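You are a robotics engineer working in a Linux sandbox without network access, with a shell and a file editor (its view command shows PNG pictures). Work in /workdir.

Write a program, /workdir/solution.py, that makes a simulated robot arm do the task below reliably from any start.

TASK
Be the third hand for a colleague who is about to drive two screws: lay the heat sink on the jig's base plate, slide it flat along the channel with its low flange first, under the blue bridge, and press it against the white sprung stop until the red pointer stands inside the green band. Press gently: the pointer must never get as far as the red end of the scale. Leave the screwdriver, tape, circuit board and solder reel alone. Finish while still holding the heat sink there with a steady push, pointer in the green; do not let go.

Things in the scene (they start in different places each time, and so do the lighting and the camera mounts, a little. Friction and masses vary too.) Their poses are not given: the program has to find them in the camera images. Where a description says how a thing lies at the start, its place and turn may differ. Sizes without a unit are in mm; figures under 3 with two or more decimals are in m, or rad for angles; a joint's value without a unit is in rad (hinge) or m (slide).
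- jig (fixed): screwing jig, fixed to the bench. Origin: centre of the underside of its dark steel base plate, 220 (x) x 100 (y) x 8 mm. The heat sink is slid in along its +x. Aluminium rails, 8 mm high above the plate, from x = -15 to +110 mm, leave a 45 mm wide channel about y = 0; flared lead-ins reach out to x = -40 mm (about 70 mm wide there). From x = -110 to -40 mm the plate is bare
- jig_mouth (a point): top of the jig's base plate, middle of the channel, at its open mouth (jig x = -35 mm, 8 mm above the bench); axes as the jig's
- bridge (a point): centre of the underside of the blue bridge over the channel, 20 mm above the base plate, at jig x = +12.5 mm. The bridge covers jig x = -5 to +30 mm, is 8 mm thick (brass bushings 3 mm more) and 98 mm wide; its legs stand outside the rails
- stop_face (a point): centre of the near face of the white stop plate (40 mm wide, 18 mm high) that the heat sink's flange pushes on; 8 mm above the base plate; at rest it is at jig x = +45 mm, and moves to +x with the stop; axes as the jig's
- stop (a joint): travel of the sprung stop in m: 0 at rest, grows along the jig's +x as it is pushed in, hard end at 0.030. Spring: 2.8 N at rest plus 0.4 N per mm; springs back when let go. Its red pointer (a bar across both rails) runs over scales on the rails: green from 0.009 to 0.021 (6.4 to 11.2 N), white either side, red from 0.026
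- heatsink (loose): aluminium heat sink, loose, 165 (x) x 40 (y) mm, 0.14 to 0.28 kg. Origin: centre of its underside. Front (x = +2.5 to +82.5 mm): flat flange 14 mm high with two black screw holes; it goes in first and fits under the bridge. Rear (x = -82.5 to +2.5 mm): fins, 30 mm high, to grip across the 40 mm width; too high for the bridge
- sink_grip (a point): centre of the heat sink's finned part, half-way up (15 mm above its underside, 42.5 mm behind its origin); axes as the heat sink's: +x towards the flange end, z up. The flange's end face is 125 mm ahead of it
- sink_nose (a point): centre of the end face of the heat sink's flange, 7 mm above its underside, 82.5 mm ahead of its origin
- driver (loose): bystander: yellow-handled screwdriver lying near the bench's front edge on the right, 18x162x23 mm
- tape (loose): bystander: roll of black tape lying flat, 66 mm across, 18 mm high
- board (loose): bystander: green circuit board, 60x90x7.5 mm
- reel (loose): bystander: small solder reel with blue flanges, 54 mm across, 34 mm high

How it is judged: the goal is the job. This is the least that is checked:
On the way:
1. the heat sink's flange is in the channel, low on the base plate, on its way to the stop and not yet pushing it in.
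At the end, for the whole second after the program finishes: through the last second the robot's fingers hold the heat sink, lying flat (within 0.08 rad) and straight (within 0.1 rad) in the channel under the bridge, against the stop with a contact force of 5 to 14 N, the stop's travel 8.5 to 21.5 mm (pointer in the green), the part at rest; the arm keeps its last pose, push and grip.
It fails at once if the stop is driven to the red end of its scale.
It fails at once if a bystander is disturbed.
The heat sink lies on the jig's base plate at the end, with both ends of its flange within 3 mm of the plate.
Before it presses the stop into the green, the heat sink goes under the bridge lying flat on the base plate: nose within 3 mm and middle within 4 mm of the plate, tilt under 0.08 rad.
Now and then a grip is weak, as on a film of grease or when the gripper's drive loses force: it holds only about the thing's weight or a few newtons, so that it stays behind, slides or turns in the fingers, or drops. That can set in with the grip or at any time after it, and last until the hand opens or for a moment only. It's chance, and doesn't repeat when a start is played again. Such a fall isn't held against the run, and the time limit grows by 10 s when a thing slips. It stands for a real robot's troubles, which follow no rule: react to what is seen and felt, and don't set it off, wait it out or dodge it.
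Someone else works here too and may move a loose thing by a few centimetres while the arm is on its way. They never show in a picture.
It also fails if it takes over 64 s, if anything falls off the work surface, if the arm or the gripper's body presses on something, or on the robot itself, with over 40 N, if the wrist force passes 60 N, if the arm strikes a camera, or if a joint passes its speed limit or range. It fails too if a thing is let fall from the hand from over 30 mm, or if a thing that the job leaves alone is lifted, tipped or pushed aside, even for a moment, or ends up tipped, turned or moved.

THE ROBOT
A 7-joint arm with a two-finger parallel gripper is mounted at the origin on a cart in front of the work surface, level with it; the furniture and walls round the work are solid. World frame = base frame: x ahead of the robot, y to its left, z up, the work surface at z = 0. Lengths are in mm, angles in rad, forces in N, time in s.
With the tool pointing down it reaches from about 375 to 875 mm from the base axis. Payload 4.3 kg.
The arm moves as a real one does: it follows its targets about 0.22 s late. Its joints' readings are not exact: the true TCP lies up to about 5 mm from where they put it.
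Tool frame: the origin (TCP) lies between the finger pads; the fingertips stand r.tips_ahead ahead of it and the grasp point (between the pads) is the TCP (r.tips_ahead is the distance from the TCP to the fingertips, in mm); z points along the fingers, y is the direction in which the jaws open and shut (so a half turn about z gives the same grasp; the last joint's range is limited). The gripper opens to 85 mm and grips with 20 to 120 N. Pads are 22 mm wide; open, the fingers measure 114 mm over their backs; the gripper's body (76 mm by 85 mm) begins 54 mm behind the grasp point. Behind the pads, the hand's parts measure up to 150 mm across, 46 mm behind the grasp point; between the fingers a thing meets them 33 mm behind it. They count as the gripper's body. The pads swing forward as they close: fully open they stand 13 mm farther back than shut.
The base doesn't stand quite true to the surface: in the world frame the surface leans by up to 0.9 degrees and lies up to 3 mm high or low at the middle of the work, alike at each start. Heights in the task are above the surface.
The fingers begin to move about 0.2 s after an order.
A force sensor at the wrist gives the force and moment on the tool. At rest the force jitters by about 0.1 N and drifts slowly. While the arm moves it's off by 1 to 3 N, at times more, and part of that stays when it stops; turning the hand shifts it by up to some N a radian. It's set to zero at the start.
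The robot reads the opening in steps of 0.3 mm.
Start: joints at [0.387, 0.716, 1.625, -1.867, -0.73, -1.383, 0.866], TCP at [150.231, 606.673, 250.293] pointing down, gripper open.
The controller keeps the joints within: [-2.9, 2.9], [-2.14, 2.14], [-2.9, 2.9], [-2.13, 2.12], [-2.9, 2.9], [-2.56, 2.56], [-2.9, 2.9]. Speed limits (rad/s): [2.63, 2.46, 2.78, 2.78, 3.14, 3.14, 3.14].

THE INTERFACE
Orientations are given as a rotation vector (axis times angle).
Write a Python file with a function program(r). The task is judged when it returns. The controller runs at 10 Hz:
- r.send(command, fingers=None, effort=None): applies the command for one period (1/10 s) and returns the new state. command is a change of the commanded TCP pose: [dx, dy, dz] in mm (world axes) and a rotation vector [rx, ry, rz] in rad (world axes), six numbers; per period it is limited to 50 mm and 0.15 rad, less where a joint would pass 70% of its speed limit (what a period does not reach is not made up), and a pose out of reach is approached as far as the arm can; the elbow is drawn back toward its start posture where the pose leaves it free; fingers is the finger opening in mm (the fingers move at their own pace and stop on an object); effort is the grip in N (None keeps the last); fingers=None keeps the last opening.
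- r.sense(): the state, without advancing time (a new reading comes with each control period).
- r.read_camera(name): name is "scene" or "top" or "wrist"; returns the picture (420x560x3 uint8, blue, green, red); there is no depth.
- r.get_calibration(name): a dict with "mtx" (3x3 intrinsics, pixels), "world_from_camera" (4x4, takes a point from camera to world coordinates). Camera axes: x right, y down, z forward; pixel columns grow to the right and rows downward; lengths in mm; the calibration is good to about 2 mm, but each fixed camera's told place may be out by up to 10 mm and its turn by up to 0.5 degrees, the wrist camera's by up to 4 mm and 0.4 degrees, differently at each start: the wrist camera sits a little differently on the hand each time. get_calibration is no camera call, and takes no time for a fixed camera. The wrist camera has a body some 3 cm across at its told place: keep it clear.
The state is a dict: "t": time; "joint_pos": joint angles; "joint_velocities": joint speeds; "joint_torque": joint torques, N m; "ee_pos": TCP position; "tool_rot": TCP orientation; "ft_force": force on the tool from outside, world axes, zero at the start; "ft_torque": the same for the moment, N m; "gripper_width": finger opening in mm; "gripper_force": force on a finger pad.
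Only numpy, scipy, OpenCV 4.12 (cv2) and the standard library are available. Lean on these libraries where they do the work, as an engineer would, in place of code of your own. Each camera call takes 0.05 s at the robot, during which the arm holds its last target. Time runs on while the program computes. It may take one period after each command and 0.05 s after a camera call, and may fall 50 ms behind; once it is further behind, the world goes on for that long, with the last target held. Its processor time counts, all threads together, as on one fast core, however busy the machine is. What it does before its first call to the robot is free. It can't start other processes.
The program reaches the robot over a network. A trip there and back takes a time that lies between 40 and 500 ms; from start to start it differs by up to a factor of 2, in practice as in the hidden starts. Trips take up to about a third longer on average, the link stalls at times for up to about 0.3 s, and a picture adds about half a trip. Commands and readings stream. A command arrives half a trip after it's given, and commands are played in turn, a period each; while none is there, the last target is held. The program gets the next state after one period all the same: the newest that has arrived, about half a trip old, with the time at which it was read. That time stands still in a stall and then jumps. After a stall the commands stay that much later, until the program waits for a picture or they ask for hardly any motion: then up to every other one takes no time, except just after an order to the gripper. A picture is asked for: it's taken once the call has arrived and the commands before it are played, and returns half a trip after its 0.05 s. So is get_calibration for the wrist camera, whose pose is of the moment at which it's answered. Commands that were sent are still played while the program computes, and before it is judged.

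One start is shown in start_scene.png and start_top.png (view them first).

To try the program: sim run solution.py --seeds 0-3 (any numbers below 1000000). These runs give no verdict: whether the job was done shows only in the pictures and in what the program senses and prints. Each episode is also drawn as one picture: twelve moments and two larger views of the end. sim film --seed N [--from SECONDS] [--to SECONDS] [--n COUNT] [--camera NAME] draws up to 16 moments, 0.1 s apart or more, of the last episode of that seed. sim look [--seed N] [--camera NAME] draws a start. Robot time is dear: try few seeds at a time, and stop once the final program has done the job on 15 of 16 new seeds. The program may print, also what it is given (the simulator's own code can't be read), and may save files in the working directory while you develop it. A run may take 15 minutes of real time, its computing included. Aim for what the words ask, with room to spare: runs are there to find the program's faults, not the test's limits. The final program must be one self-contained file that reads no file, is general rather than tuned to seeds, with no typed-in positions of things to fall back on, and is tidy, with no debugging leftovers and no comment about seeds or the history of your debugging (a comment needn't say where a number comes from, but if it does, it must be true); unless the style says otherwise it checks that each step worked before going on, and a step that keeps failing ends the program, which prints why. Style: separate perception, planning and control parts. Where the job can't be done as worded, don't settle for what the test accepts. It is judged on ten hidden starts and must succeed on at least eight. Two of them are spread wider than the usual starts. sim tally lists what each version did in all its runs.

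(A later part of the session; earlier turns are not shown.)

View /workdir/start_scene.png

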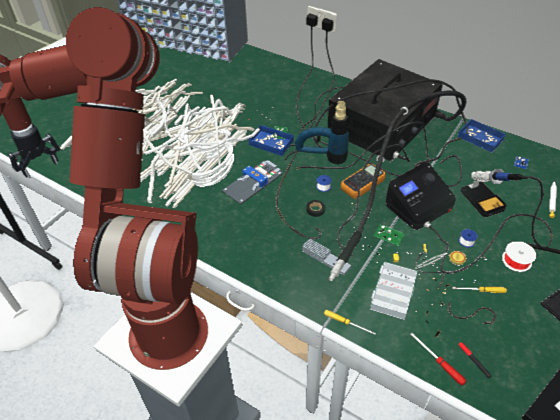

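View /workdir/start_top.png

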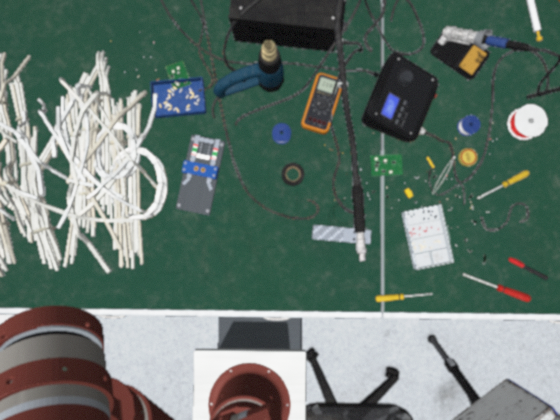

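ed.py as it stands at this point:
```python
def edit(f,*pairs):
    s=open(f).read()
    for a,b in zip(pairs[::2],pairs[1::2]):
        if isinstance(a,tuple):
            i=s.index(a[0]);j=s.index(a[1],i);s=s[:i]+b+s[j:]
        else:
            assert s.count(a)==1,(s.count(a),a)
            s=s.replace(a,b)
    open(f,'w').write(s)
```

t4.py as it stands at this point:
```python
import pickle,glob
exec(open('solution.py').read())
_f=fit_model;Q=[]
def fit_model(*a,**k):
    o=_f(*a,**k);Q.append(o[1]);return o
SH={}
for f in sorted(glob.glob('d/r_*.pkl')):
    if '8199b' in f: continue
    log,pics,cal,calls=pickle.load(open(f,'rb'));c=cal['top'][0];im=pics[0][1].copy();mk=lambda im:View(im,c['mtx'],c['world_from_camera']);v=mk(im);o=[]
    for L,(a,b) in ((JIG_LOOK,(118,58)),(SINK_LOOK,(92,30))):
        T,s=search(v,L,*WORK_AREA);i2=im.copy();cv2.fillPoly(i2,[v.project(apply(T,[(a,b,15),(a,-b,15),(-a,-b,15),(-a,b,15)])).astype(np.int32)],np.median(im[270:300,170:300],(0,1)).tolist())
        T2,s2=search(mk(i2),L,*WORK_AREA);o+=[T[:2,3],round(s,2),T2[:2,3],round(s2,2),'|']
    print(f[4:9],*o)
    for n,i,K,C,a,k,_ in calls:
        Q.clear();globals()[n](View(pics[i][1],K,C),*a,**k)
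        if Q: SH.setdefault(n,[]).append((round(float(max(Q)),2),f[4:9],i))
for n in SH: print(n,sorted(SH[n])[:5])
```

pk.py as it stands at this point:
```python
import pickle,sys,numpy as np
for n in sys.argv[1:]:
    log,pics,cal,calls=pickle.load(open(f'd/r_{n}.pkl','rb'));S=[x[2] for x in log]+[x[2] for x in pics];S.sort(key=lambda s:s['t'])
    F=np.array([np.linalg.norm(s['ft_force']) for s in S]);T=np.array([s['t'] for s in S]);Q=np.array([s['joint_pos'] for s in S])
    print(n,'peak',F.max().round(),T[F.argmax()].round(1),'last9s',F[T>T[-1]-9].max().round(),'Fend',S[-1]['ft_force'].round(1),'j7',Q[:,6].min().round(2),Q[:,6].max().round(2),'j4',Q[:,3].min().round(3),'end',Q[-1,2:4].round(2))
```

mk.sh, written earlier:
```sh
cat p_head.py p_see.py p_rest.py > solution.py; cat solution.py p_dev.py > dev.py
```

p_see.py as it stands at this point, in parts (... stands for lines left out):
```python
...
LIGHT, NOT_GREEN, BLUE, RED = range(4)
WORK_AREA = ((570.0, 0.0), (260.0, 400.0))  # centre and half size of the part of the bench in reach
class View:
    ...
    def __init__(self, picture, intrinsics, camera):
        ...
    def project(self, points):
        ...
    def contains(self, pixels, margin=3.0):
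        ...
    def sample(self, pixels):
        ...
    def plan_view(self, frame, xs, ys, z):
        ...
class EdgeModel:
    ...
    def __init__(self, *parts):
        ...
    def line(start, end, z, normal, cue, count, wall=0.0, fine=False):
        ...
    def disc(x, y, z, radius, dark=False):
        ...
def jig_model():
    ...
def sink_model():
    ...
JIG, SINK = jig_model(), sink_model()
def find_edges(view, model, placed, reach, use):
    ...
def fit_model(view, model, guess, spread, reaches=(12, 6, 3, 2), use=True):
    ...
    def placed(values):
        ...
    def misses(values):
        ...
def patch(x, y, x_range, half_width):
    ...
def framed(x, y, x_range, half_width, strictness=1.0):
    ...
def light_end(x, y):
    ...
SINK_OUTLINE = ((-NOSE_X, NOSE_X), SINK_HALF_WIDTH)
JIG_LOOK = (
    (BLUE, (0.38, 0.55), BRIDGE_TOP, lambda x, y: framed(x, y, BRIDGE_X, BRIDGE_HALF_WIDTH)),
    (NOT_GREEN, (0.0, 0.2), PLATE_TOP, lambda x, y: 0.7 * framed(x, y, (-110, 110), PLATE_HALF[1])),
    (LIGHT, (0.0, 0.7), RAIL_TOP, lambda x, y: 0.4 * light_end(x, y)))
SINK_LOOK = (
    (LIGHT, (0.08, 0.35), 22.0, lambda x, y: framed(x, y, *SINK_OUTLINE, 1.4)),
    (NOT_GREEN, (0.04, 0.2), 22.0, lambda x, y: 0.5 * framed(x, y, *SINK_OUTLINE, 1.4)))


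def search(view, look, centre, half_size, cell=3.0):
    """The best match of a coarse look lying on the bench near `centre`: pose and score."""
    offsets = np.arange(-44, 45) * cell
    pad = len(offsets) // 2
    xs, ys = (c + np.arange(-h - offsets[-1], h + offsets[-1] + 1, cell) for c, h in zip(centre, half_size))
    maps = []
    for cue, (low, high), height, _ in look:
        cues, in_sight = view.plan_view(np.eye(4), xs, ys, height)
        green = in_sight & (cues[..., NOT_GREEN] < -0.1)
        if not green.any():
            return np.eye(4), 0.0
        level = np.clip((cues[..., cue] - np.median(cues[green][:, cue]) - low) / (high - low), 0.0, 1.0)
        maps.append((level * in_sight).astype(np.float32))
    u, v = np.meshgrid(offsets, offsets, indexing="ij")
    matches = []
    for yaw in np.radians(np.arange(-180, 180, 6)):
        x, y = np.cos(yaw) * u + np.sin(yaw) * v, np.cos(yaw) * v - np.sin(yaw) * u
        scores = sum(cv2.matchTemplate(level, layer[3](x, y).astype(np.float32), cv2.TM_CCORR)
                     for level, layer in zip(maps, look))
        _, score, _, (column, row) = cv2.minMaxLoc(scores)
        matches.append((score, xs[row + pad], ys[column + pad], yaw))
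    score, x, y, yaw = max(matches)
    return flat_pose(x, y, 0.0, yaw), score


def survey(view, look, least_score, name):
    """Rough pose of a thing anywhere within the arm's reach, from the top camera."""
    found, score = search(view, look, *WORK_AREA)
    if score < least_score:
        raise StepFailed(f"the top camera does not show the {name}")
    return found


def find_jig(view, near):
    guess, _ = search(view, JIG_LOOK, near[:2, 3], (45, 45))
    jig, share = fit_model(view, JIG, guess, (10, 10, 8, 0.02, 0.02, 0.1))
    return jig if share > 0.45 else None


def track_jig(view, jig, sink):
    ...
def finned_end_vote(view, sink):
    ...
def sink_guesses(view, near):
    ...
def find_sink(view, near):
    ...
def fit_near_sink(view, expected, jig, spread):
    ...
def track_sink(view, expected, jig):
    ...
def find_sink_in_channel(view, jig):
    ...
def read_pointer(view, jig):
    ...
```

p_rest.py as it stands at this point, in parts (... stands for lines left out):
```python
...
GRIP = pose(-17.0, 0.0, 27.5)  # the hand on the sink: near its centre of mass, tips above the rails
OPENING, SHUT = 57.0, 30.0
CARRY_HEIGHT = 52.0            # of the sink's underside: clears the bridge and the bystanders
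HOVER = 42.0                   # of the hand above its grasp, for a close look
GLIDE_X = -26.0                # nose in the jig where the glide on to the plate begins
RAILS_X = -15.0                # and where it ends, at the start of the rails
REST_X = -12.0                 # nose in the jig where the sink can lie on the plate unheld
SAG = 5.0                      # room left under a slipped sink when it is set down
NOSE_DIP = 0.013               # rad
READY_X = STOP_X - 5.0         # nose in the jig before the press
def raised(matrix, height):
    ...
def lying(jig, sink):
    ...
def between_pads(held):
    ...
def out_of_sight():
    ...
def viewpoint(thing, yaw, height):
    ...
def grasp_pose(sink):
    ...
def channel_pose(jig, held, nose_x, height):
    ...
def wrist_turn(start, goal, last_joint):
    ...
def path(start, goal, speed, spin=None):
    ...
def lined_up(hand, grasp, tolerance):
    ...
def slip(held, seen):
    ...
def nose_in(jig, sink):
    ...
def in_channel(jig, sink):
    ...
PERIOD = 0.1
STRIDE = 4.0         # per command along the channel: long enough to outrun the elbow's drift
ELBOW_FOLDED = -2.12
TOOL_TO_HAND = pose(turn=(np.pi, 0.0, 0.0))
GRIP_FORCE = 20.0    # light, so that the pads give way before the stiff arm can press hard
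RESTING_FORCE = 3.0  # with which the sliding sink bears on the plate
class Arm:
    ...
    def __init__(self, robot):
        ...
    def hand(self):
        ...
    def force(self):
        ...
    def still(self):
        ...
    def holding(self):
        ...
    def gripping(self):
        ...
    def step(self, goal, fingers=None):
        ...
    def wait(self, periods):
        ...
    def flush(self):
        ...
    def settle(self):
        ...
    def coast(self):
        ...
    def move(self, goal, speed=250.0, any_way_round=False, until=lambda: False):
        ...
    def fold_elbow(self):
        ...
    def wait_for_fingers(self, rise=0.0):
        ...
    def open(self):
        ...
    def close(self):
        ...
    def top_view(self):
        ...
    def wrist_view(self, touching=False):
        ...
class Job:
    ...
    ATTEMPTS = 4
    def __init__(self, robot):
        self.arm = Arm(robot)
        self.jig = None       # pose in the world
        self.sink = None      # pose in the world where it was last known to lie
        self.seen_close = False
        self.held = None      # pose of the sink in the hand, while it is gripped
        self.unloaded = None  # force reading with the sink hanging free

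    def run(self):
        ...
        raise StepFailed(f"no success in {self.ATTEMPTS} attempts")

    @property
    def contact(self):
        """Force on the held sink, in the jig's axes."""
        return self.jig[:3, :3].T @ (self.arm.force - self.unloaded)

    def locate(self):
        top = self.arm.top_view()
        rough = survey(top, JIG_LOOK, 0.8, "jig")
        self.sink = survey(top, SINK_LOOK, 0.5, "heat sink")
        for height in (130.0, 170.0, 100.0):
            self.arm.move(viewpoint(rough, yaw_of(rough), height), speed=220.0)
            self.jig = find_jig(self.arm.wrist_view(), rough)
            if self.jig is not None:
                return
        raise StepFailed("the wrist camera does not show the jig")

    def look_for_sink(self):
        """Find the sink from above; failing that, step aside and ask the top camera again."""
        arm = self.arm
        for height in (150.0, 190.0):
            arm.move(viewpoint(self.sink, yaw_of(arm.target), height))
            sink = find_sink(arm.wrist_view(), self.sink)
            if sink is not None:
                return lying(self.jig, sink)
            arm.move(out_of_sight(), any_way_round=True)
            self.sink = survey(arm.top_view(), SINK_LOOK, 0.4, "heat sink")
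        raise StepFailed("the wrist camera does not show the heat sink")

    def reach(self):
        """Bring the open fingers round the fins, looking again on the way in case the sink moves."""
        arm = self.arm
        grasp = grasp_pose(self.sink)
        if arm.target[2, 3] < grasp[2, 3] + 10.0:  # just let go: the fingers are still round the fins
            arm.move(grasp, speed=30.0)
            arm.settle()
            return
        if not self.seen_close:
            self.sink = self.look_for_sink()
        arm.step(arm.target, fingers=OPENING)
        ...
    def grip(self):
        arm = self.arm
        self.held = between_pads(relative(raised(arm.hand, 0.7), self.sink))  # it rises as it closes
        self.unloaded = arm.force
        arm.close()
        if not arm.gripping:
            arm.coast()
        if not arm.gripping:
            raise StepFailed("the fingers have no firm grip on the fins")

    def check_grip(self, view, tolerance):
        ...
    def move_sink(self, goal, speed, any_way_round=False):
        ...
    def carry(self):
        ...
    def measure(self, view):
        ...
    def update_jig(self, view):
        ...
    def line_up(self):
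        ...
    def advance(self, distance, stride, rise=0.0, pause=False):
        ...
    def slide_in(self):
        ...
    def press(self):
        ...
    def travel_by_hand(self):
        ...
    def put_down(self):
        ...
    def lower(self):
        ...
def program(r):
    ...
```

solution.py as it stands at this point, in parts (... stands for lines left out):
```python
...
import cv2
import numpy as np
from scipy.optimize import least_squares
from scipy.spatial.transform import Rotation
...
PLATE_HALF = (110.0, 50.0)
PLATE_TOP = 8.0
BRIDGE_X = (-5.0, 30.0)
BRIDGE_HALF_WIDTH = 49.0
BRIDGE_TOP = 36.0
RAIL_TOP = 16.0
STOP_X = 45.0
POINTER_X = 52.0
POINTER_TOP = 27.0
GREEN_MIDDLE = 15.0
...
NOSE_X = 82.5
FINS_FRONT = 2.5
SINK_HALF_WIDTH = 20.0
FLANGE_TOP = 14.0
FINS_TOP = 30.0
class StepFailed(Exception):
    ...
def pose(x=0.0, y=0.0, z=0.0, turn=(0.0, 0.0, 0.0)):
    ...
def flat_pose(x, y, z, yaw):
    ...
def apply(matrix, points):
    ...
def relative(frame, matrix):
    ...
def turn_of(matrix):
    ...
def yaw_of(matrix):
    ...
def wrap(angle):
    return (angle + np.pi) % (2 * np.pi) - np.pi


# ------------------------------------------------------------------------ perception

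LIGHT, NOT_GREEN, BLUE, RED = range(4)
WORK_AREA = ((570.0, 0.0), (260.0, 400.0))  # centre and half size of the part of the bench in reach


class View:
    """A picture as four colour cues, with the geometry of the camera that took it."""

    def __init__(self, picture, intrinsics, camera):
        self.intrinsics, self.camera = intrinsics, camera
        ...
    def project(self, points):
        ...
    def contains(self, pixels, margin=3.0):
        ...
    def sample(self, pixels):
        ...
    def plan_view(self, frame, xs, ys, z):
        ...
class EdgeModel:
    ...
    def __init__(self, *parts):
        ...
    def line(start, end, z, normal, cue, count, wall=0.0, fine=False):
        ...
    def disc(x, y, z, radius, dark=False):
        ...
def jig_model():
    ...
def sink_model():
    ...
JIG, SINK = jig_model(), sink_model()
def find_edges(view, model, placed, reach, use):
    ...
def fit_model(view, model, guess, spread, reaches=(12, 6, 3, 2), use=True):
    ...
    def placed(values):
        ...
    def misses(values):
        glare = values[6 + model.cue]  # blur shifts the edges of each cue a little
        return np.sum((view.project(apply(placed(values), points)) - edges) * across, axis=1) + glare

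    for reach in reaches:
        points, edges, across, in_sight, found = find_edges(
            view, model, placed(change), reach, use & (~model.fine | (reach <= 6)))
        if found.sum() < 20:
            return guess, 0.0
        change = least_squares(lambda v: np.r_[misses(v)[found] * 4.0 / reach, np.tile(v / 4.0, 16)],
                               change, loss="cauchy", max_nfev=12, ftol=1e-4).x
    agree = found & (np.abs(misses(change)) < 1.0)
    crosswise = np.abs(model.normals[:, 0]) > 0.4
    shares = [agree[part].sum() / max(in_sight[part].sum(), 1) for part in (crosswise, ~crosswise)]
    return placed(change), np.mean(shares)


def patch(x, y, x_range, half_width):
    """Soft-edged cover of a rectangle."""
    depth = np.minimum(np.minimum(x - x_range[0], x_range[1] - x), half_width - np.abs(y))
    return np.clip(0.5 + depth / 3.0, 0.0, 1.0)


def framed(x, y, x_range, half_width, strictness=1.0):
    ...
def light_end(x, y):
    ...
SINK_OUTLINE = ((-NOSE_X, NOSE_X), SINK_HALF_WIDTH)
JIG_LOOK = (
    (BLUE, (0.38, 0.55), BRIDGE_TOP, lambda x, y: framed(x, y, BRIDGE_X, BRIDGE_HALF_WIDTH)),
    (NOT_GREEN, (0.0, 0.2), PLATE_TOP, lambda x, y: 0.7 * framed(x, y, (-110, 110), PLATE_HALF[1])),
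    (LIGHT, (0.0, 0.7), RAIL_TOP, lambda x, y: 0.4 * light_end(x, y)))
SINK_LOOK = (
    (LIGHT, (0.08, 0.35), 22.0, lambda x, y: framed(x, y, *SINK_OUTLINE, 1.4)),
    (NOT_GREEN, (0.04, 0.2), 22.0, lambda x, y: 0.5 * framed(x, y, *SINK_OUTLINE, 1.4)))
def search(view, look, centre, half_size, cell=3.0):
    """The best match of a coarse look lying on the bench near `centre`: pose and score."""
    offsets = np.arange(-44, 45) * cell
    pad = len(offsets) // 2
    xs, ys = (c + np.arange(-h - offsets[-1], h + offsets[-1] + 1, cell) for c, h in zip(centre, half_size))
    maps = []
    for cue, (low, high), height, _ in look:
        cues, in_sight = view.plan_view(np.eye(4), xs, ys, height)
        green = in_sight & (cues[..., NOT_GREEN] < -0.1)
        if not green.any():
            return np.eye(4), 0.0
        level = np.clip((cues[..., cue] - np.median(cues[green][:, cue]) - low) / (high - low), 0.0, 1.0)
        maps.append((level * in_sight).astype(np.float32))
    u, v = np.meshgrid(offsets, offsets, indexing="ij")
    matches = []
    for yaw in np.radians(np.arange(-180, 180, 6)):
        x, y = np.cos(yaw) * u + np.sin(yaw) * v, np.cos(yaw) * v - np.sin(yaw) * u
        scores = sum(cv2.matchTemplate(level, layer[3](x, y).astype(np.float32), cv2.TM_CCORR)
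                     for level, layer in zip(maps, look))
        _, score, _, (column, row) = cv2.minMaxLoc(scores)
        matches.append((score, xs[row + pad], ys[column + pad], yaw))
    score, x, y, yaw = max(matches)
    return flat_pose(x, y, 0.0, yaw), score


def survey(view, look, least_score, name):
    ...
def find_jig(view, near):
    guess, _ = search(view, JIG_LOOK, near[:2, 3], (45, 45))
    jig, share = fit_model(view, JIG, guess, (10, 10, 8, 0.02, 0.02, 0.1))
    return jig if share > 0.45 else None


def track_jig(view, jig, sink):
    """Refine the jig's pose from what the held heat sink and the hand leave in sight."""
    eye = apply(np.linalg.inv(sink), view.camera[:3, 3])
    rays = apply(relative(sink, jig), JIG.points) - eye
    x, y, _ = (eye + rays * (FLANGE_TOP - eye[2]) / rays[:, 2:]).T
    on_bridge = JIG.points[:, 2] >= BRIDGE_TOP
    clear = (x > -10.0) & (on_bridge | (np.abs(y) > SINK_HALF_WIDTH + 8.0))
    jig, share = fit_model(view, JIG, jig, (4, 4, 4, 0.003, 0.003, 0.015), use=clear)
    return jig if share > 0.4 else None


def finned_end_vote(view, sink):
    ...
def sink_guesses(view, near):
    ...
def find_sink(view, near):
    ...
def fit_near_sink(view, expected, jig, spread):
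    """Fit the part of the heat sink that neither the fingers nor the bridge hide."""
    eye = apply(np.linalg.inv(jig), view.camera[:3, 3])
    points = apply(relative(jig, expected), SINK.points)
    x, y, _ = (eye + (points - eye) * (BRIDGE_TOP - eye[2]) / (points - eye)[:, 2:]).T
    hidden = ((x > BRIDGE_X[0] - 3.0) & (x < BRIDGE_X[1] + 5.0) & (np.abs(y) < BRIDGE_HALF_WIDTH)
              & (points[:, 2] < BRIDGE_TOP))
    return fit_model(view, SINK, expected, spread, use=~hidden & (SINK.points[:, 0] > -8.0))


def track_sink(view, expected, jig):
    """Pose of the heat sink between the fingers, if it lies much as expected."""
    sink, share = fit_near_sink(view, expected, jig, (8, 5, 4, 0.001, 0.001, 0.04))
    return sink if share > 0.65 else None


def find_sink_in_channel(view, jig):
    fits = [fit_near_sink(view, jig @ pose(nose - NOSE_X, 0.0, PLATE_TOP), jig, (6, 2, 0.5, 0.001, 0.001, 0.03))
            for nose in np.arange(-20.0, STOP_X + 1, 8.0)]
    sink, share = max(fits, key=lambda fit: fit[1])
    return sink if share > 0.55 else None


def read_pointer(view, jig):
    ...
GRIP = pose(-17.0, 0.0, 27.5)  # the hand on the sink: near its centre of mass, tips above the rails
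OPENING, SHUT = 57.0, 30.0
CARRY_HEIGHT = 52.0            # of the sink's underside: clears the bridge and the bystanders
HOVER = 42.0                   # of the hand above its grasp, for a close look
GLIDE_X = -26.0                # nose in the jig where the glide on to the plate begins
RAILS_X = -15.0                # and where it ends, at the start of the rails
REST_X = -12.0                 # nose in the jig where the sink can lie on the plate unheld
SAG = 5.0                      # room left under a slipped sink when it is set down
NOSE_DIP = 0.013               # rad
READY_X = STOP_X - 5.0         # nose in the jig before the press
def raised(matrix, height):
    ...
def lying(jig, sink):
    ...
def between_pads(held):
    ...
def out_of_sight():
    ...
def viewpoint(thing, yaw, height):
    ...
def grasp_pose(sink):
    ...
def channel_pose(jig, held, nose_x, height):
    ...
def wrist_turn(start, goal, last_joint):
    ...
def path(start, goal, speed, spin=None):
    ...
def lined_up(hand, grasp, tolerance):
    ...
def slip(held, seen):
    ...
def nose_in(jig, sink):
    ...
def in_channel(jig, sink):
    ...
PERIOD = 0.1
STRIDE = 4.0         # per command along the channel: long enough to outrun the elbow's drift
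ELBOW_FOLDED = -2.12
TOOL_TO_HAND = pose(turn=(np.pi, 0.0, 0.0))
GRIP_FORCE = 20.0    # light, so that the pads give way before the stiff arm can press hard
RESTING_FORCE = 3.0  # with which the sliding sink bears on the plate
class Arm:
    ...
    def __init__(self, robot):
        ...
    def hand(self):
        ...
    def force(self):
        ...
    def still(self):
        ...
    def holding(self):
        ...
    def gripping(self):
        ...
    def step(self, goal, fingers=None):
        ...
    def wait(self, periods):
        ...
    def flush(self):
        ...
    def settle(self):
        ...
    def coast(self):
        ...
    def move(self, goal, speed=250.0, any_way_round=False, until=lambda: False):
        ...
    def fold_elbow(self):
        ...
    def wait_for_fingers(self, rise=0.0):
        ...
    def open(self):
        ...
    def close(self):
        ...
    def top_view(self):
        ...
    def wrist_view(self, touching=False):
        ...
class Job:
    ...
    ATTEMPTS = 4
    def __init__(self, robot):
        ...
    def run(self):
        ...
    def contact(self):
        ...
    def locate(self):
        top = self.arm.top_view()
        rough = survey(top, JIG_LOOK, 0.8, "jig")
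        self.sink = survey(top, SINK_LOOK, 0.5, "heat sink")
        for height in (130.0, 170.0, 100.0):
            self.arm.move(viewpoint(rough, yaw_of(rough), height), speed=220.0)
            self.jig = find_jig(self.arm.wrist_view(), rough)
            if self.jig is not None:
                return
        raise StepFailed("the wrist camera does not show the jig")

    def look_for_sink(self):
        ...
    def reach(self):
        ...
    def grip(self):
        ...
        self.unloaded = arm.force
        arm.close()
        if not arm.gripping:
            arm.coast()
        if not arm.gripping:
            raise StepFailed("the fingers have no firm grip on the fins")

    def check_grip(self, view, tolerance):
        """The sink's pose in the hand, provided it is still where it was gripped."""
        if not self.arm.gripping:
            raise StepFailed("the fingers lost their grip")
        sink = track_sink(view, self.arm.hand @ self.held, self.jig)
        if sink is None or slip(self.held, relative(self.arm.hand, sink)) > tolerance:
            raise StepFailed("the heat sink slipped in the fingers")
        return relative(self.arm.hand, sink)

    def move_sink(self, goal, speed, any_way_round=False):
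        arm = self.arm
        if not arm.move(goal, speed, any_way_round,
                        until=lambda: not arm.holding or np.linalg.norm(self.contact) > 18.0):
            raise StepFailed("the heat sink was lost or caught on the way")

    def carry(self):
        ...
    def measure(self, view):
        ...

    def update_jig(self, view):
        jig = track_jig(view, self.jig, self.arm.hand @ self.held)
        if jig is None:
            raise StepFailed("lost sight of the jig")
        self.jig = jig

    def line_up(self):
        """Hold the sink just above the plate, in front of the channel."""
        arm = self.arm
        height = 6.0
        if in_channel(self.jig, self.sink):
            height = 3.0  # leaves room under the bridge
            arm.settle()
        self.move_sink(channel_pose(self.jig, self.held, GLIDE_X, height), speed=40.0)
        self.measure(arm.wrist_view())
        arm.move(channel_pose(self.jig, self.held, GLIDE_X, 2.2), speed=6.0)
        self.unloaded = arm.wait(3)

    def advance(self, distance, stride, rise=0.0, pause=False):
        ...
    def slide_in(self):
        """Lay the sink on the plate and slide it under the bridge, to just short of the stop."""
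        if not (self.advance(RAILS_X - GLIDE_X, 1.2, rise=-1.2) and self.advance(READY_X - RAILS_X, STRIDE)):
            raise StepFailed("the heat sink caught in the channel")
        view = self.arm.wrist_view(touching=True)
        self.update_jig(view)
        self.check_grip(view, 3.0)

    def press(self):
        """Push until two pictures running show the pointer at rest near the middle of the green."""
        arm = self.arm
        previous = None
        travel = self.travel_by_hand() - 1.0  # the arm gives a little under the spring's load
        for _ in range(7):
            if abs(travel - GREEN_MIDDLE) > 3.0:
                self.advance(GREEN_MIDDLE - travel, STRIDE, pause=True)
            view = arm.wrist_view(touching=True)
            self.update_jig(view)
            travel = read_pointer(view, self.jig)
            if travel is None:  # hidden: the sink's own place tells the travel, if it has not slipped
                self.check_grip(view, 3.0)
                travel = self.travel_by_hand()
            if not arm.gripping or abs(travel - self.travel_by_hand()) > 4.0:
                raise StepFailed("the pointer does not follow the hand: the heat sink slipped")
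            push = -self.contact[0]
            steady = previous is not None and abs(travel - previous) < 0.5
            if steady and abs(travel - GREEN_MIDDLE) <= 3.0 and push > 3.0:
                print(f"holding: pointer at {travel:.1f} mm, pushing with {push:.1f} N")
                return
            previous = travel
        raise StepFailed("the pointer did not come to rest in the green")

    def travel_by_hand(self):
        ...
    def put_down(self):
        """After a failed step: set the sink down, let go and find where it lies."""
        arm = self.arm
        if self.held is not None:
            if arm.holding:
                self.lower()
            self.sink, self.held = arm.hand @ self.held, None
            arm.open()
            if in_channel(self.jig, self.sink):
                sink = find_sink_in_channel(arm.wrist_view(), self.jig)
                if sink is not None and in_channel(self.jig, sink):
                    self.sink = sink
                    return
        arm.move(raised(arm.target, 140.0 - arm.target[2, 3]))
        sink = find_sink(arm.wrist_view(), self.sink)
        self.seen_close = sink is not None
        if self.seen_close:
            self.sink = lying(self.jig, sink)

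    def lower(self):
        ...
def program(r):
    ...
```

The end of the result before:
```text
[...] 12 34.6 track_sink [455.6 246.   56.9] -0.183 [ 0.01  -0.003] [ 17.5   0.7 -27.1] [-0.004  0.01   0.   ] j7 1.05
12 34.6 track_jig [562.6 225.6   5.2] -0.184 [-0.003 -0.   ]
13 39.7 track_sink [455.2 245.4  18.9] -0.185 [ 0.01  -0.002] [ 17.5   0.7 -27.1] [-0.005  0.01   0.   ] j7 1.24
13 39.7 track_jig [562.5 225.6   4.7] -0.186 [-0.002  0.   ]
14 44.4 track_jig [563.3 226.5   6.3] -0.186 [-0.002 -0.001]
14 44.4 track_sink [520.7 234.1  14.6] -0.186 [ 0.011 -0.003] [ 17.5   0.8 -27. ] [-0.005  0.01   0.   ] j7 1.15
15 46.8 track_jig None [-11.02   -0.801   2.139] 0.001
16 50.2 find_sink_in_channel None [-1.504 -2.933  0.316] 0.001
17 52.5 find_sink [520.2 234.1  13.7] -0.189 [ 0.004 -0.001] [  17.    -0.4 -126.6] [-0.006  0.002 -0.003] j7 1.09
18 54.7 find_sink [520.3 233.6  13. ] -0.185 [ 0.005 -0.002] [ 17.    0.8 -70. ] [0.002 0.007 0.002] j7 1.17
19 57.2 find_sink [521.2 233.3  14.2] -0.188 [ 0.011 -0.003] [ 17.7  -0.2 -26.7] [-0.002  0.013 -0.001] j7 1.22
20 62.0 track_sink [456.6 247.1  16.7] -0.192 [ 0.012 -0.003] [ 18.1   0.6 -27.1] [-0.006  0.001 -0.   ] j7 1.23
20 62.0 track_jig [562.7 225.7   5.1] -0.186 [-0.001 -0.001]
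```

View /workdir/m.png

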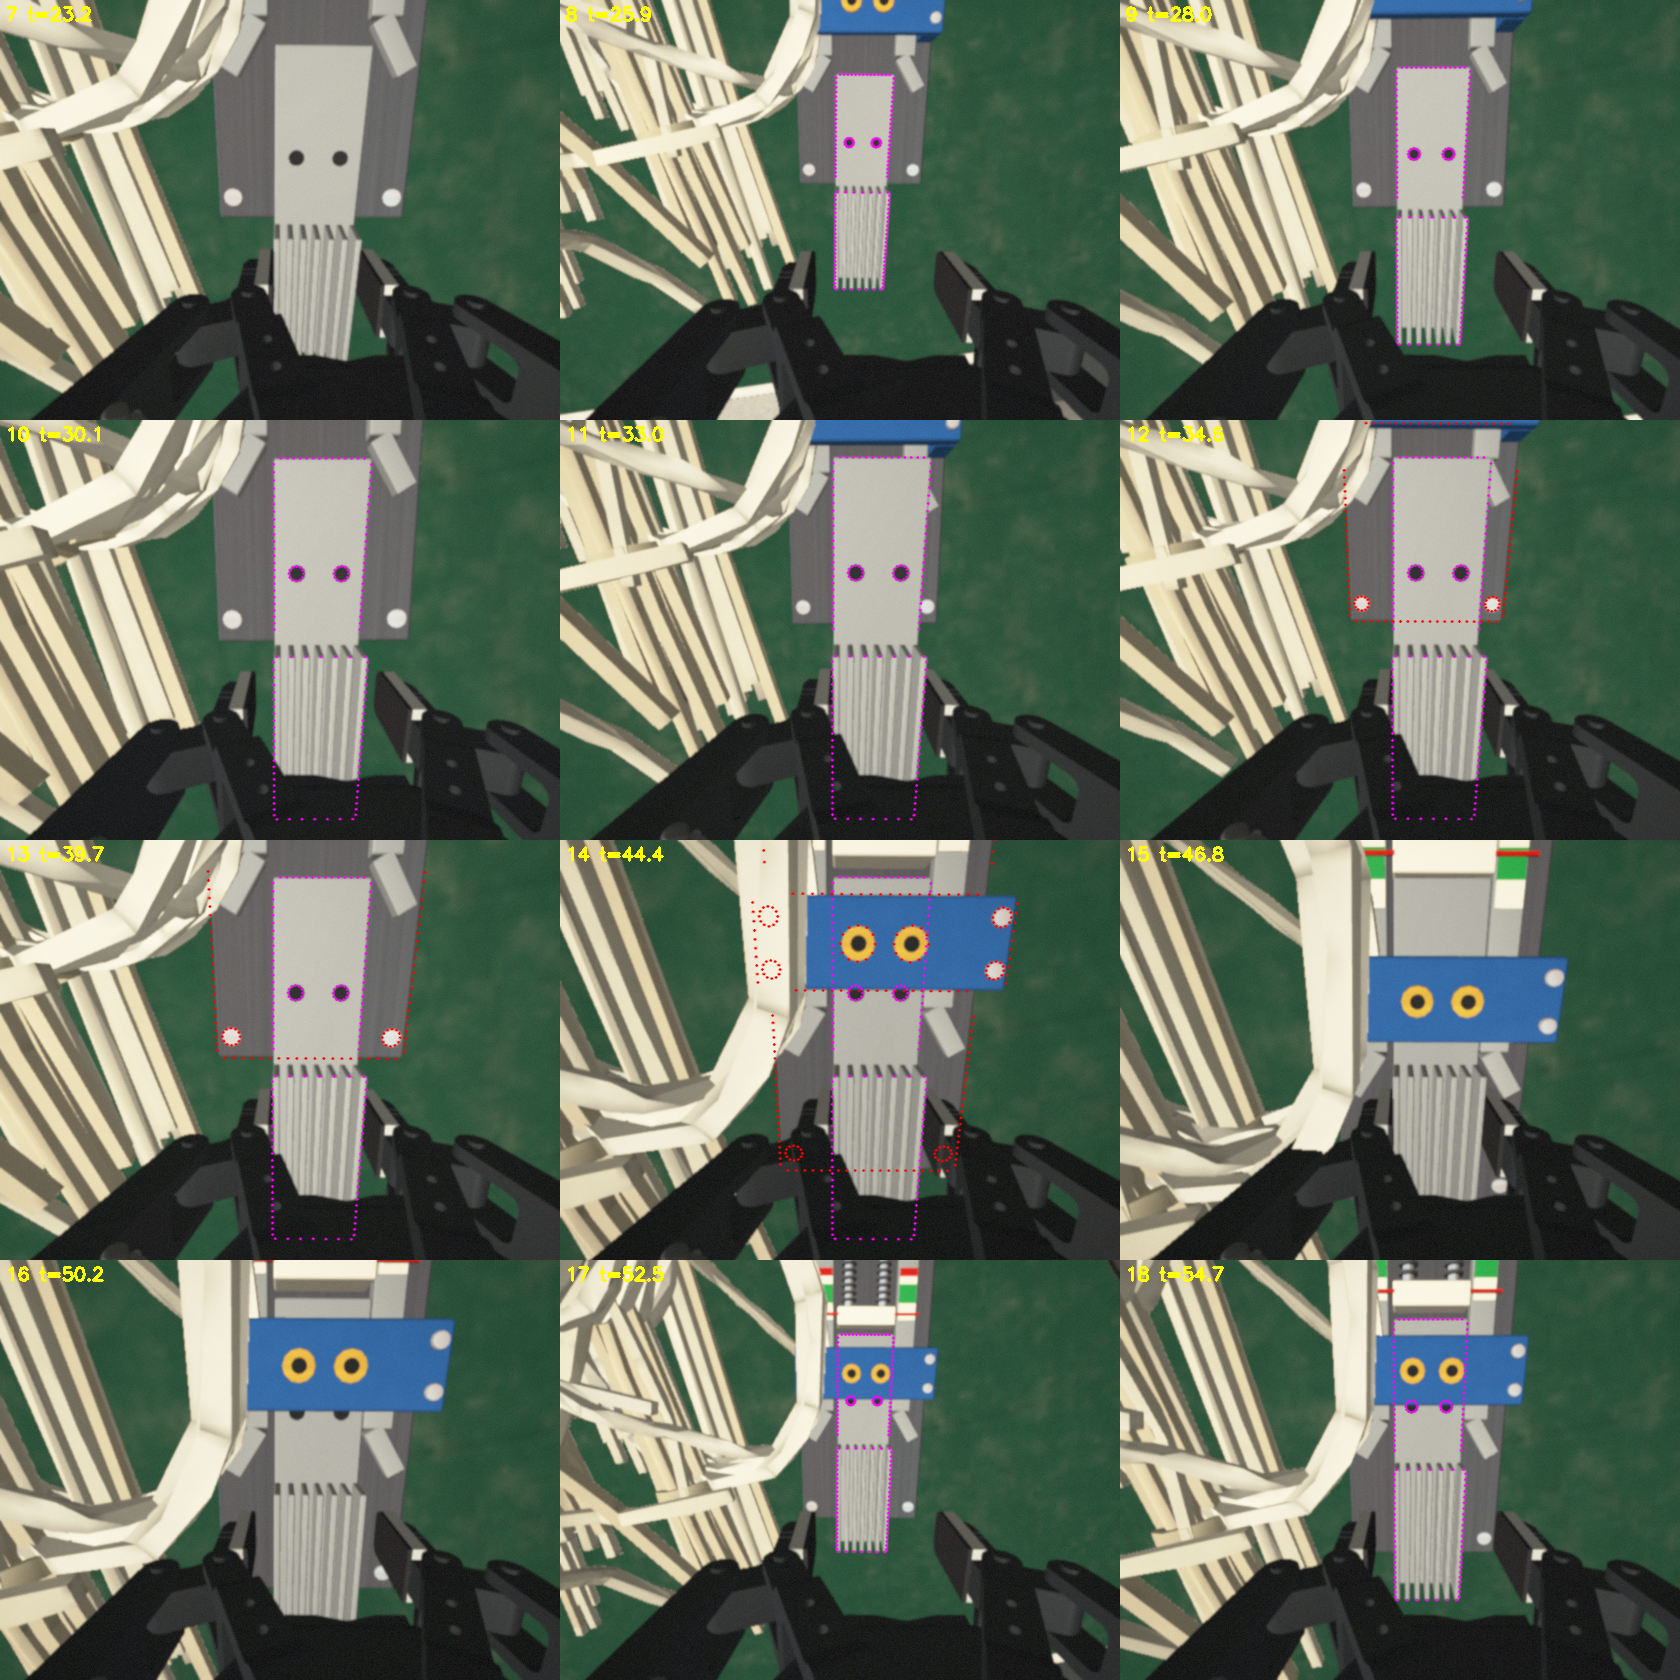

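```bash
cd /workdir; python3 - <<'E'
from ed import edit
edit('p_see.py',"def patch(",'''def fit_partly_hidden(view, model, guess, spread, use=True):
    """As fit_model, but if the fit is poor it is tried again without one side or the other."""
    fits = [fit_model(view, model, guess, spread, use=use)]
    if fits[0][1] < 0.9:
        starts = [fit_model(view, model, guess, spread, use=use & (side * model.points[:, 1] > -18.0))[0]
                  for side in (-1, 1)]
        fits += [fit_model(view, model, start, spread, (3, 2, 2), use) for start in [guess, *starts]]
    return max(fits, key=lambda fit: fit[1])


def patch(''',
"jig, share = fit_model(view, JIG, guess","jig, share = fit_partly_hidden(view, JIG, guess",
"jig, share = fit_model(view, JIG, jig,","jig, share = fit_partly_hidden(view, JIG, jig,",
"return jig if share > 0.45","return jig if share > 0.4",
"return fit_model(view, SINK, expected","return fit_partly_hidden(view, SINK, expected",
"return sink if share > 0.65","return sink if share > 0.5",
"max_nfev=12, ftol=1e-4","x_scale=\"jac\", max_nfev=25, ftol=1e-4",
"WORK_AREA = ((570.0, 0.0), (260.0, 400.0))  # centre and half size of the part of the bench in reach\n",
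"WORK_AREA = ((570.0, 0.0), (260.0, 420.0))  # centre and half size of the bench before the robot\nREACH = 820.0                               # from the base axis, for the middle of a thing\n",
"    matches = []\n","    in_reach = np.uint8(np.hypot(xs[pad:-pad, None], ys[pad:-pad]) < REACH)\n    matches = []\n","cv2.minMaxLoc(scores)","cv2.minMaxLoc(scores, in_reach)",
"np.arange(-20.0, STOP_X + 1, 8.0)","np.arange(STOP_X, -20.0, -6.0)")
edit('p_rest.py',("        jig = track_jig(","    def line_up"),'''        """The jig is fixed, so its last pose stands if too much of it is hidden."""
        jig = track_jig(view, self.jig, self.arm.hand @ self.held)
        if jig is not None:
            self.jig = jig

''',"JIG_LOOK, 0.8,","JIG_LOOK, 0.6,",
("    def check_grip","    def move_sink"),'''    def check_grip(self, view, tolerance, may_be_hidden=False):
        """The sink's pose in the hand, provided it is still where it was gripped."""
        if not self.arm.gripping:
            raise StepFailed("the fingers lost their grip")
        sink = track_sink(view, self.arm.hand @ self.held, self.jig)
        if sink is None and may_be_hidden:
            return self.held
        if sink is None or slip(self.held, relative(self.arm.hand, sink)) > tolerance:
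            raise StepFailed("the heat sink slipped in the fingers")
        return relative(self.arm.hand, sink)

''',"\n        self.check_grip(view, 3.0)\n","\n        self.check_grip(view, 3.0, may_be_hidden=True)\n")
E
sh mk.sh; cat > t5.py <<'E'
import pickle,time
exec(open('solution.py').read())
log,pics,cal,calls=pickle.load(open('d/r_fa374.pkl','rb'))
_f=fit_model;Q=[]
def fit_model(*a,**k):
    o=_f(*a,**k);Q.append(round(float(o[1]),2));return o
J=None
for n,i,K,C,a,k,o in calls:
    v=View(pics[i][1],K,C);Q.clear();t=time.process_time()
    if n=='track_jig': r=J=track_jig(v,a[0] if J is None else J,a[1])
    elif n=='find_sink_in_channel': r=find_sink_in_channel(v,J)
    else: continue
    print(i,n,r[:3,3].round(1),Q,read_pointer(v,J),round(time.process_time()-t,2))
E
python3 t5.py; python3 t4.py | tail -9
mkdir -p tops; for s in $(seq 100 219); do f=$(sim look --seed $s --camera top | awk '{print $2}'); cp $f tops/$s.png || break; done; ls tops | wc -l
cat > t6.py <<'E'
import pickle,glob
exec(open('solution.py').read())
c=pickle.load(open('d/r_fa374.pkl','rb'))[2]['top'][0];mk=lambda im:View(im,c['mtx'],c['world_from_camera']);Rw=[]
for f in sorted(glob.glob('tops/*.png')):
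    im=cv2.imread(f);v=mk(im);o=[];d=im.copy()
    for L,(a,b) in ((JIG_LOOK,(118,58)),(SINK_LOOK,(92,30))):
        T,s=search(v,L,*WORK_AREA);o+=[*T[:2,3],round(yaw_of(T),2),round(s,2)];cv2.polylines(d,[v.project(apply(T,[(a,b,15),(a+25,0,15),(a,-b,15),(-a,-b,15),(-a,b,15)])).astype(np.int32)],True,(0,0,255))
    d=d[100:320,130:430].copy();cv2.putText(d,f[5:8],(3,212),0,.6,(0,255,255),2);Rw.append((f[5:8],np.array(o),d))
A=np.array([r[1] for r in Rw]);np.set_printoptions(suppress=True);print(A.min(0),A.max(0))
sel=list(dict.fromkeys(np.r_[np.argsort(A[:,3])[:7],np.argsort(A[:,7])[:7],np.argsort(-A[:,1])[:4],np.argsort(np.hypot(A[:,0],A[:,1]))[:4],np.argsort(np.hypot(A[:,4],A[:,5]))[:3],np.argsort(-A[:,4])[:10]]))[:24]
for i in sel: print(Rw[i][0],Rw[i][1])
cv2.imwrite('m.png',np.vstack([np.hstack([Rw[i][2] for i in sel[k:k+6]]) for k in range(0,24,6)]))
E
python3 t6.py
```

View /workdir/m.png

```text
6 track_jig [562.4 226.    5.1] [0.9, 0.97, 0.87, 0.88, 0.88, 0.88] None 0.08
12 track_jig [562.6 225.6   5.2] [0.91] None 0.02
13 track_jig [562.5 225.6   4.7] [0.94] None 0.02
14 track_jig [563.3 226.4   6.3] [0.65, 0.92, 0.44, 0.65, 0.65, 0.64] None 0.09
15 track_jig [562.8 225.9   5.7] [0.4, 0.97, 0.37, 0.63, 0.62, 0.29] 15.850000000000017 0.09
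16 find_sink_in_channel [521.  233.4  13.5] [0.0, 0.0, 0.0, 0.0, 0.0, 0.0, 1.0, 0.43, 0.0, 0.0, 0.43, 0.43, 0.43, 0.4, 0.0, 0.0, 0.4, 0.4, 0.4, 0.38, 0.0, 0.0, 0.38, 0.38, 0.38, 0.37, 0.0, 0.0, 0.37, 0.37, 0.37, 0.42, 0.36, 0.57, 0.36, 0.5, 0.5, 0.51, 0.45, 0.58, 0.51, 0.5, 0.51, 0.41, 0.0, 0.4, 0.31, 0.31, 0.4, 0.33, 0.0, 0.39, 0.28, 0.28, 0.28, 0.33, 0.28, 0.0, 0.28, 0.33, 0.28] -0.1999999999999975 0.61
20 track_jig [562.6 225.8   5. ] [0.94] None 0.02
ea9b9 [640.  33.] 1.13 [442. 351.] 0.52 | [ 601. -201.] 0.95 [628. 270.] 0.59 |
f873a [553.  66.] 1.02 [430. 348.] 0.5 | [ 595. -237.] 0.84 [616. 267.] 0.55 |
f8948 [532. 165.] 1.16 [433. 351.] 0.57 | [436. -99.] 1.0 [619. 267.] 0.61 |
fa374 [568. 213.] 1.06 [433. 339.] 0.61 | [592. -45.] 1.09 [ 487. -315.] 0.64 |
find_jig [(0.94, 'f873a', 1), (0.95, '26f21', 1), (0.95, 'f8948', 1), (0.96, '5e81e', 1), (0.96, '6a922', 1)]
find_sink [(0.61, 'fa374', 19), (0.66, 'c70fd', 5), (0.68, 'ea9b9', 4), (0.76, 'c70fd', 2), (0.78, 'fa374', 18)]
track_sink [(0.92, 'fa374', 6), (0.93, '8397f', 6), (0.93, 'ca7fe', 6), (0.93, 'f8948', 6), (0.93, 'fa374', 11)]
track_jig [(0.87, '7db4b', 8), (0.9, '8397f', 6), (0.91, 'fa374', 12), (0.92, '7db4b', 10), (0.92, 'f8948', 6)]
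find_sink_in_channel [(0.98, 'fa374', 16), (1.0, '5e81e', 10), (1.0, 'ca7fe', 10)]
120
[ 481.    -69.     -0.21    0.74  397.   -312.      0.      0.64] [667.   216.     0.31   1.43 664.   -30.     3.04   1.14]
199 [ 607.    210.     -0.1     0.74  583.   -240.      0.21    1.02]
158 [625.   216.     0.1    0.79 529.   -30.     2.09   1.02]
172 [574.   210.    -0.1    0.79 499.   -78.     1.88   0.9 ]
171 [ 586.    177.     -0.1     0.85  658.   -126.      1.99    0.92]
183 [ 604.    204.     -0.21    0.86  538.   -180.      1.57    0.98]
190 [640.   171.    -0.21   0.87 562.   -72.     1.78   0.83]
151 [565.    66.     0.1    0.89 583.   -99.     1.47   1.06]
165 [ 532.     48.      0.31    1.15  484.   -303.      0.      0.64]
107 [ 550.    -45.      0.21    1.26  526.   -312.      0.1     0.7 ]
109 [ 574.    105.     -0.21    1.24  430.   -270.      1.99    0.71]
114 [532.   111.     0.1    1.22 586.   -57.     0.42   0.79]
155 [ 580.     39.      0.1     1.28  493.   -192.      1.68    0.79]
137 [ 541.    147.      0.1     1.28  628.   -126.      0.21    0.8 ]
116 [586.    72.     0.21   1.05 541.   -84.     0.21   0.8 ]
184 [ 484.      9.     -0.21    1.11  475.   -186.      0.84    1.01]
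129 [ 502.     45.      0.21    1.27  493.   -183.      1.36    1.01]
214 [481.   159.     0.31   0.94 592.   -84.     2.3    0.85]
156 [ 511.      6.     -0.21    1.22  514.   -279.      2.62    0.92]
133 [ 628.     21.      0.1     1.22  397.   -147.      1.47    1.04]
103 [ 541.     48.      0.21    1.31  406.   -177.      2.2     0.96]
217 [ 637.      6.      0.21    1.36  430.   -123.      1.15    1.12]
208 [ 616.    174.      0.1     1.16  664.   -126.      0.31    1.01]
166 [ 616.    -36.     -0.1     1.28  655.   -243.      1.26    0.85]
102 [ 562.     90.      0.1     1.21  643.   -171.      1.99    1.02]
```

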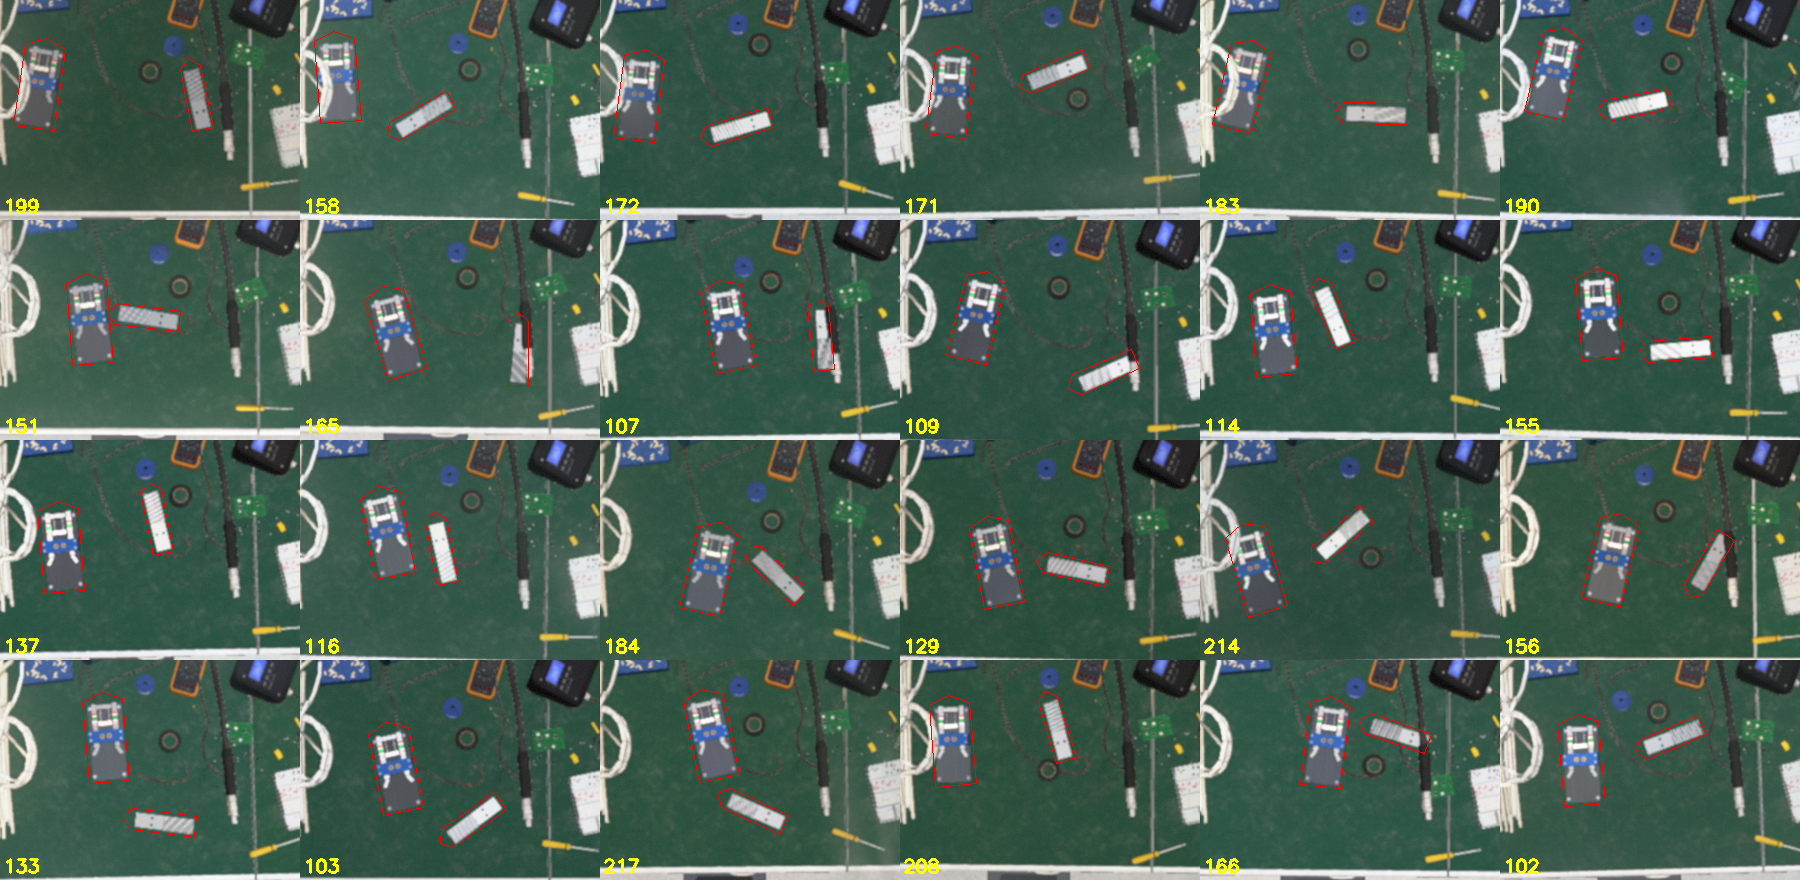

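```bash
cd /workdir; python3 - <<'E'
from ed import edit
edit('p_see.py',"half_size, cell=3.0):","half_size, other_than=None):",
"    offsets = np.arange(-44, 45) * cell\n","    cell = 3.0\n    offsets = np.arange(-44, 45) * cell\n",
"    in_reach = np.uint8(np.hypot(xs[pad:-pad, None], ys[pad:-pad]) < REACH)\n",'''    allowed = np.hypot(xs[pad:-pad, None], ys[pad:-pad]) < REACH
    if other_than is not None:
        allowed &= np.hypot(xs[pad:-pad, None] - other_than[0, 3], ys[pad:-pad] - other_than[1, 3]) > 90.0
''',"minMaxLoc(scores, in_reach)","minMaxLoc(scores, np.uint8(allowed))",
("def survey","def find_jig"),'''def survey(view, look, name, other_than=None):
    """Rough pose of a thing anywhere within the arm's reach, from the top camera."""
    found, score = search(view, look, *WORK_AREA, other_than)
    if score < 0.3:
        raise StepFailed(f"the top camera does not show the {name}")
    return found


''')
edit('p_rest.py',("    def locate","    def reach"),'''    def locate(self):
        """Find both things roughly, then the jig exactly; a wrong match gives way to the next best."""
        self.top = self.arm.top_view()
        self.sink = survey(self.top, SINK_LOOK, "heat sink")
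        rough = None
        for height in (130.0, 160.0, 160.0):
            rough = survey(self.top, JIG_LOOK, "jig", other_than=rough)
            self.arm.move(viewpoint(rough, yaw_of(rough), height), speed=220.0, any_way_round=True)
            self.jig = find_jig(self.arm.wrist_view(), rough)
            if self.jig is not None:
                return
        raise StepFailed("the wrist camera does not show the jig")

    def look_for_sink(self):
        """Find the sink from above; failing that, ask the top camera for another place to look."""
        arm = self.arm
        for height in (150.0, 150.0, 115.0):
            arm.move(viewpoint(self.sink, yaw_of(self.jig), height), any_way_round=True)
            sink = find_sink(arm.wrist_view(), self.sink)
            if sink is not None:
                return lying(self.jig, sink)
            tried = self.sink
            if self.top is None:
                arm.move(out_of_sight(), any_way_round=True)
                self.top, tried = arm.top_view(), None
            self.sink = survey(self.top, SINK_LOOK, "heat sink", other_than=tried)
        raise StepFailed("the wrist camera does not show the heat sink")

''',("        self.jig = None  ","    def run"),'''        self.top = None          # the top camera's view, while it still shows where the sink lies
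        self.jig = None          # pose in the world
        self.sink = None         # pose in the world where it was last known to lie
        self.seen_close = False  # whether the wrist camera found it there after it was put down
        self.held = None         # pose of the sink in the hand, while it is gripped
        self.unloaded = None     # force reading with nothing touched

''',"        arm.close()\n","        self.top = None\n        arm.close()\n")
E
sh mk.sh; for s in 158 183 165 107 184 214 116 133; do sim run dev.py --seeds $s | grep -v -e '^1 run' -e printed; done | tee out.txt;  python3 pk.py $(grep LOG out.txt | awk '{print $2}')
```

```text
seed 158: ran (35.12 s, 1.76 s of it while the program computed)
  peaks (forces smoothed over 0.04 s; joint_speed as a share of its limit): {'wrist_N': 19.89, 'joint_speed': 0.44}; upsets: ['heatsink was moved 27 mm at 7.2 s']
    LOG b610d
    holding: pointer at 15.3 mm, pushing with 9.3 N
seed 158 drawn, picture: /workdir/pics/film_31_158.png
seed 183: ran (36.37 s, 1.74 s of it while the program computed)
  peaks (forces smoothed over 0.04 s; joint_speed as a share of its limit): {'wrist_N': 18.57, 'joint_speed': 0.42}; upsets: ['heatsink was moved 30 mm at 7.8 s']
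    LOG d402e
    holding: pointer at 15.9 mm, pushing with 9.1 N
seed 183 drawn, picture: /workdir/pics/film_32_183.png
seed 165: ran (43.84 s, 5.51 s of it while the program computed)
  peaks (forces smoothed over 0.04 s; joint_speed as a share of its limit): {'wrist_N': 0.93, 'joint_speed': 0.65}
    LOG 9e266
    15.8 s: lost sight of the heat sink
    24.6 s: lost sight of the heat sink
    32.0 s: lost sight of the heat sink
    39.5 s: lost sight of the heat sink
    giving up: no success in 4 attempts
seed 165 drawn, picture: /workdir/pics/film_33_165.png
seed 107: stopped at 15.68 s: the force at the wrist passed 60 N (15.68 s, 1.45 s of it while the program computed)
  peaks (forces smoothed over 0.04 s; joint_speed as a share of its limit): {'wrist_N': 83.55, 'joint_speed': 0.65}
    LOG c40e6
seed 107 drawn, picture: /workdir/pics/film_34_107.png
seed 184: ran (32.34 s, 1.04 s of it while the program computed)
  peaks (forces smoothed over 0.04 s; joint_speed as a share of its limit): {'wrist_N': 14.14, 'joint_speed': 0.68}
    LOG 4a409
    holding: pointer at 15.2 mm, pushing with 10.9 N
seed 184 drawn, picture: /workdir/pics/film_35_184.png
seed 214: ran (43.48 s, 1.38 s of it while the program computed)
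  peaks (forces smoothed over 0.04 s; joint_speed as a share of its limit): {'wrist_N': 11.81, 'joint_speed': 0.66}; upsets: ['heatsink was moved 24 mm at 6.0 s']
    LOG 82df7
    18.1 s: the fingers lost their grip
    holding: pointer at 14.6 mm, pushing with 10.1 N
seed 214 drawn, picture: /workdir/pics/film_36_214.png
seed 116: ran (38.4 s, 0.85 s of it while the program computed)
  peaks (forces smoothed over 0.04 s; joint_speed as a share of its limit): {'wrist_N': 16.68, 'joint_speed': 0.62}
    LOG fc935
    14.8 s: the fingers have no firm grip on the fins
    holding: pointer at 15.2 mm, pushing with 9.8 N
seed 116 drawn, picture: /workdir/pics/film_37_116.png
seed 133: ran (34.54 s, 1.01 s of it while the program computed)
  peaks (forces smoothed over 0.04 s; joint_speed as a share of its limit): {'wrist_N': 19.12, 'joint_speed': 0.62}; upsets: ['heatsink was moved 21 mm at 4.2 s']
    LOG 7f6d2
    holding: pointer at 14.8 mm, pushing with 10.5 N
seed 133 drawn, picture: /workdir/pics/film_38_133.png
b610d peak 12.0 31.6 last9s 12.0 Fend [-9.2 -0.6  5.9] j7 -1.49 1.09 j4 -2.124 end [ 0.82 -1.83]
d402e peak 10.0 33.8 last9s 10.0 Fend [-9.4  2.   1.9] j7 -0.99 1.43 j4 -2.12 end [ 0.67 -1.87]
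9e266 peak 4.0 6.6 last9s 3.0 Fend [ 2.4  0.7 -0.1] j7 -0.63 0.93 j4 -2.122 end [ 0.5  -1.98]
c40e6 peak 2.0 3.7 last9s 2.0 Fend [-1.   0.1  0.3] j7 -0.31 0.94 j4 -2.123 end [ 0.63 -1.98]
4a409 peak 18.0 16.4 last9s 12.0 Fend [-11.    0.7   4.2] j7 0.06 2.47 j4 -2.125 end [-0.17 -1.93]
82df7 peak 9.0 42.0 last9s 9.0 Fend [-7.6 -0.3  3.8] j7 -1.48 0.97 j4 -2.121 end [ 0.04 -1.92]
fc935 peak 18.0 23.0 last9s 11.0 Fend [-10.1  -4.    2.7] j7 0.05 0.92 j4 -2.122 end [ 0.39 -1.91]
7f6d2 peak 13.0 32.4 last9s 13.0 Fend [-10.   -0.7   7.5] j7 -1.76 0.93 j4 -2.125 end [ 0.7  -1.89]
```

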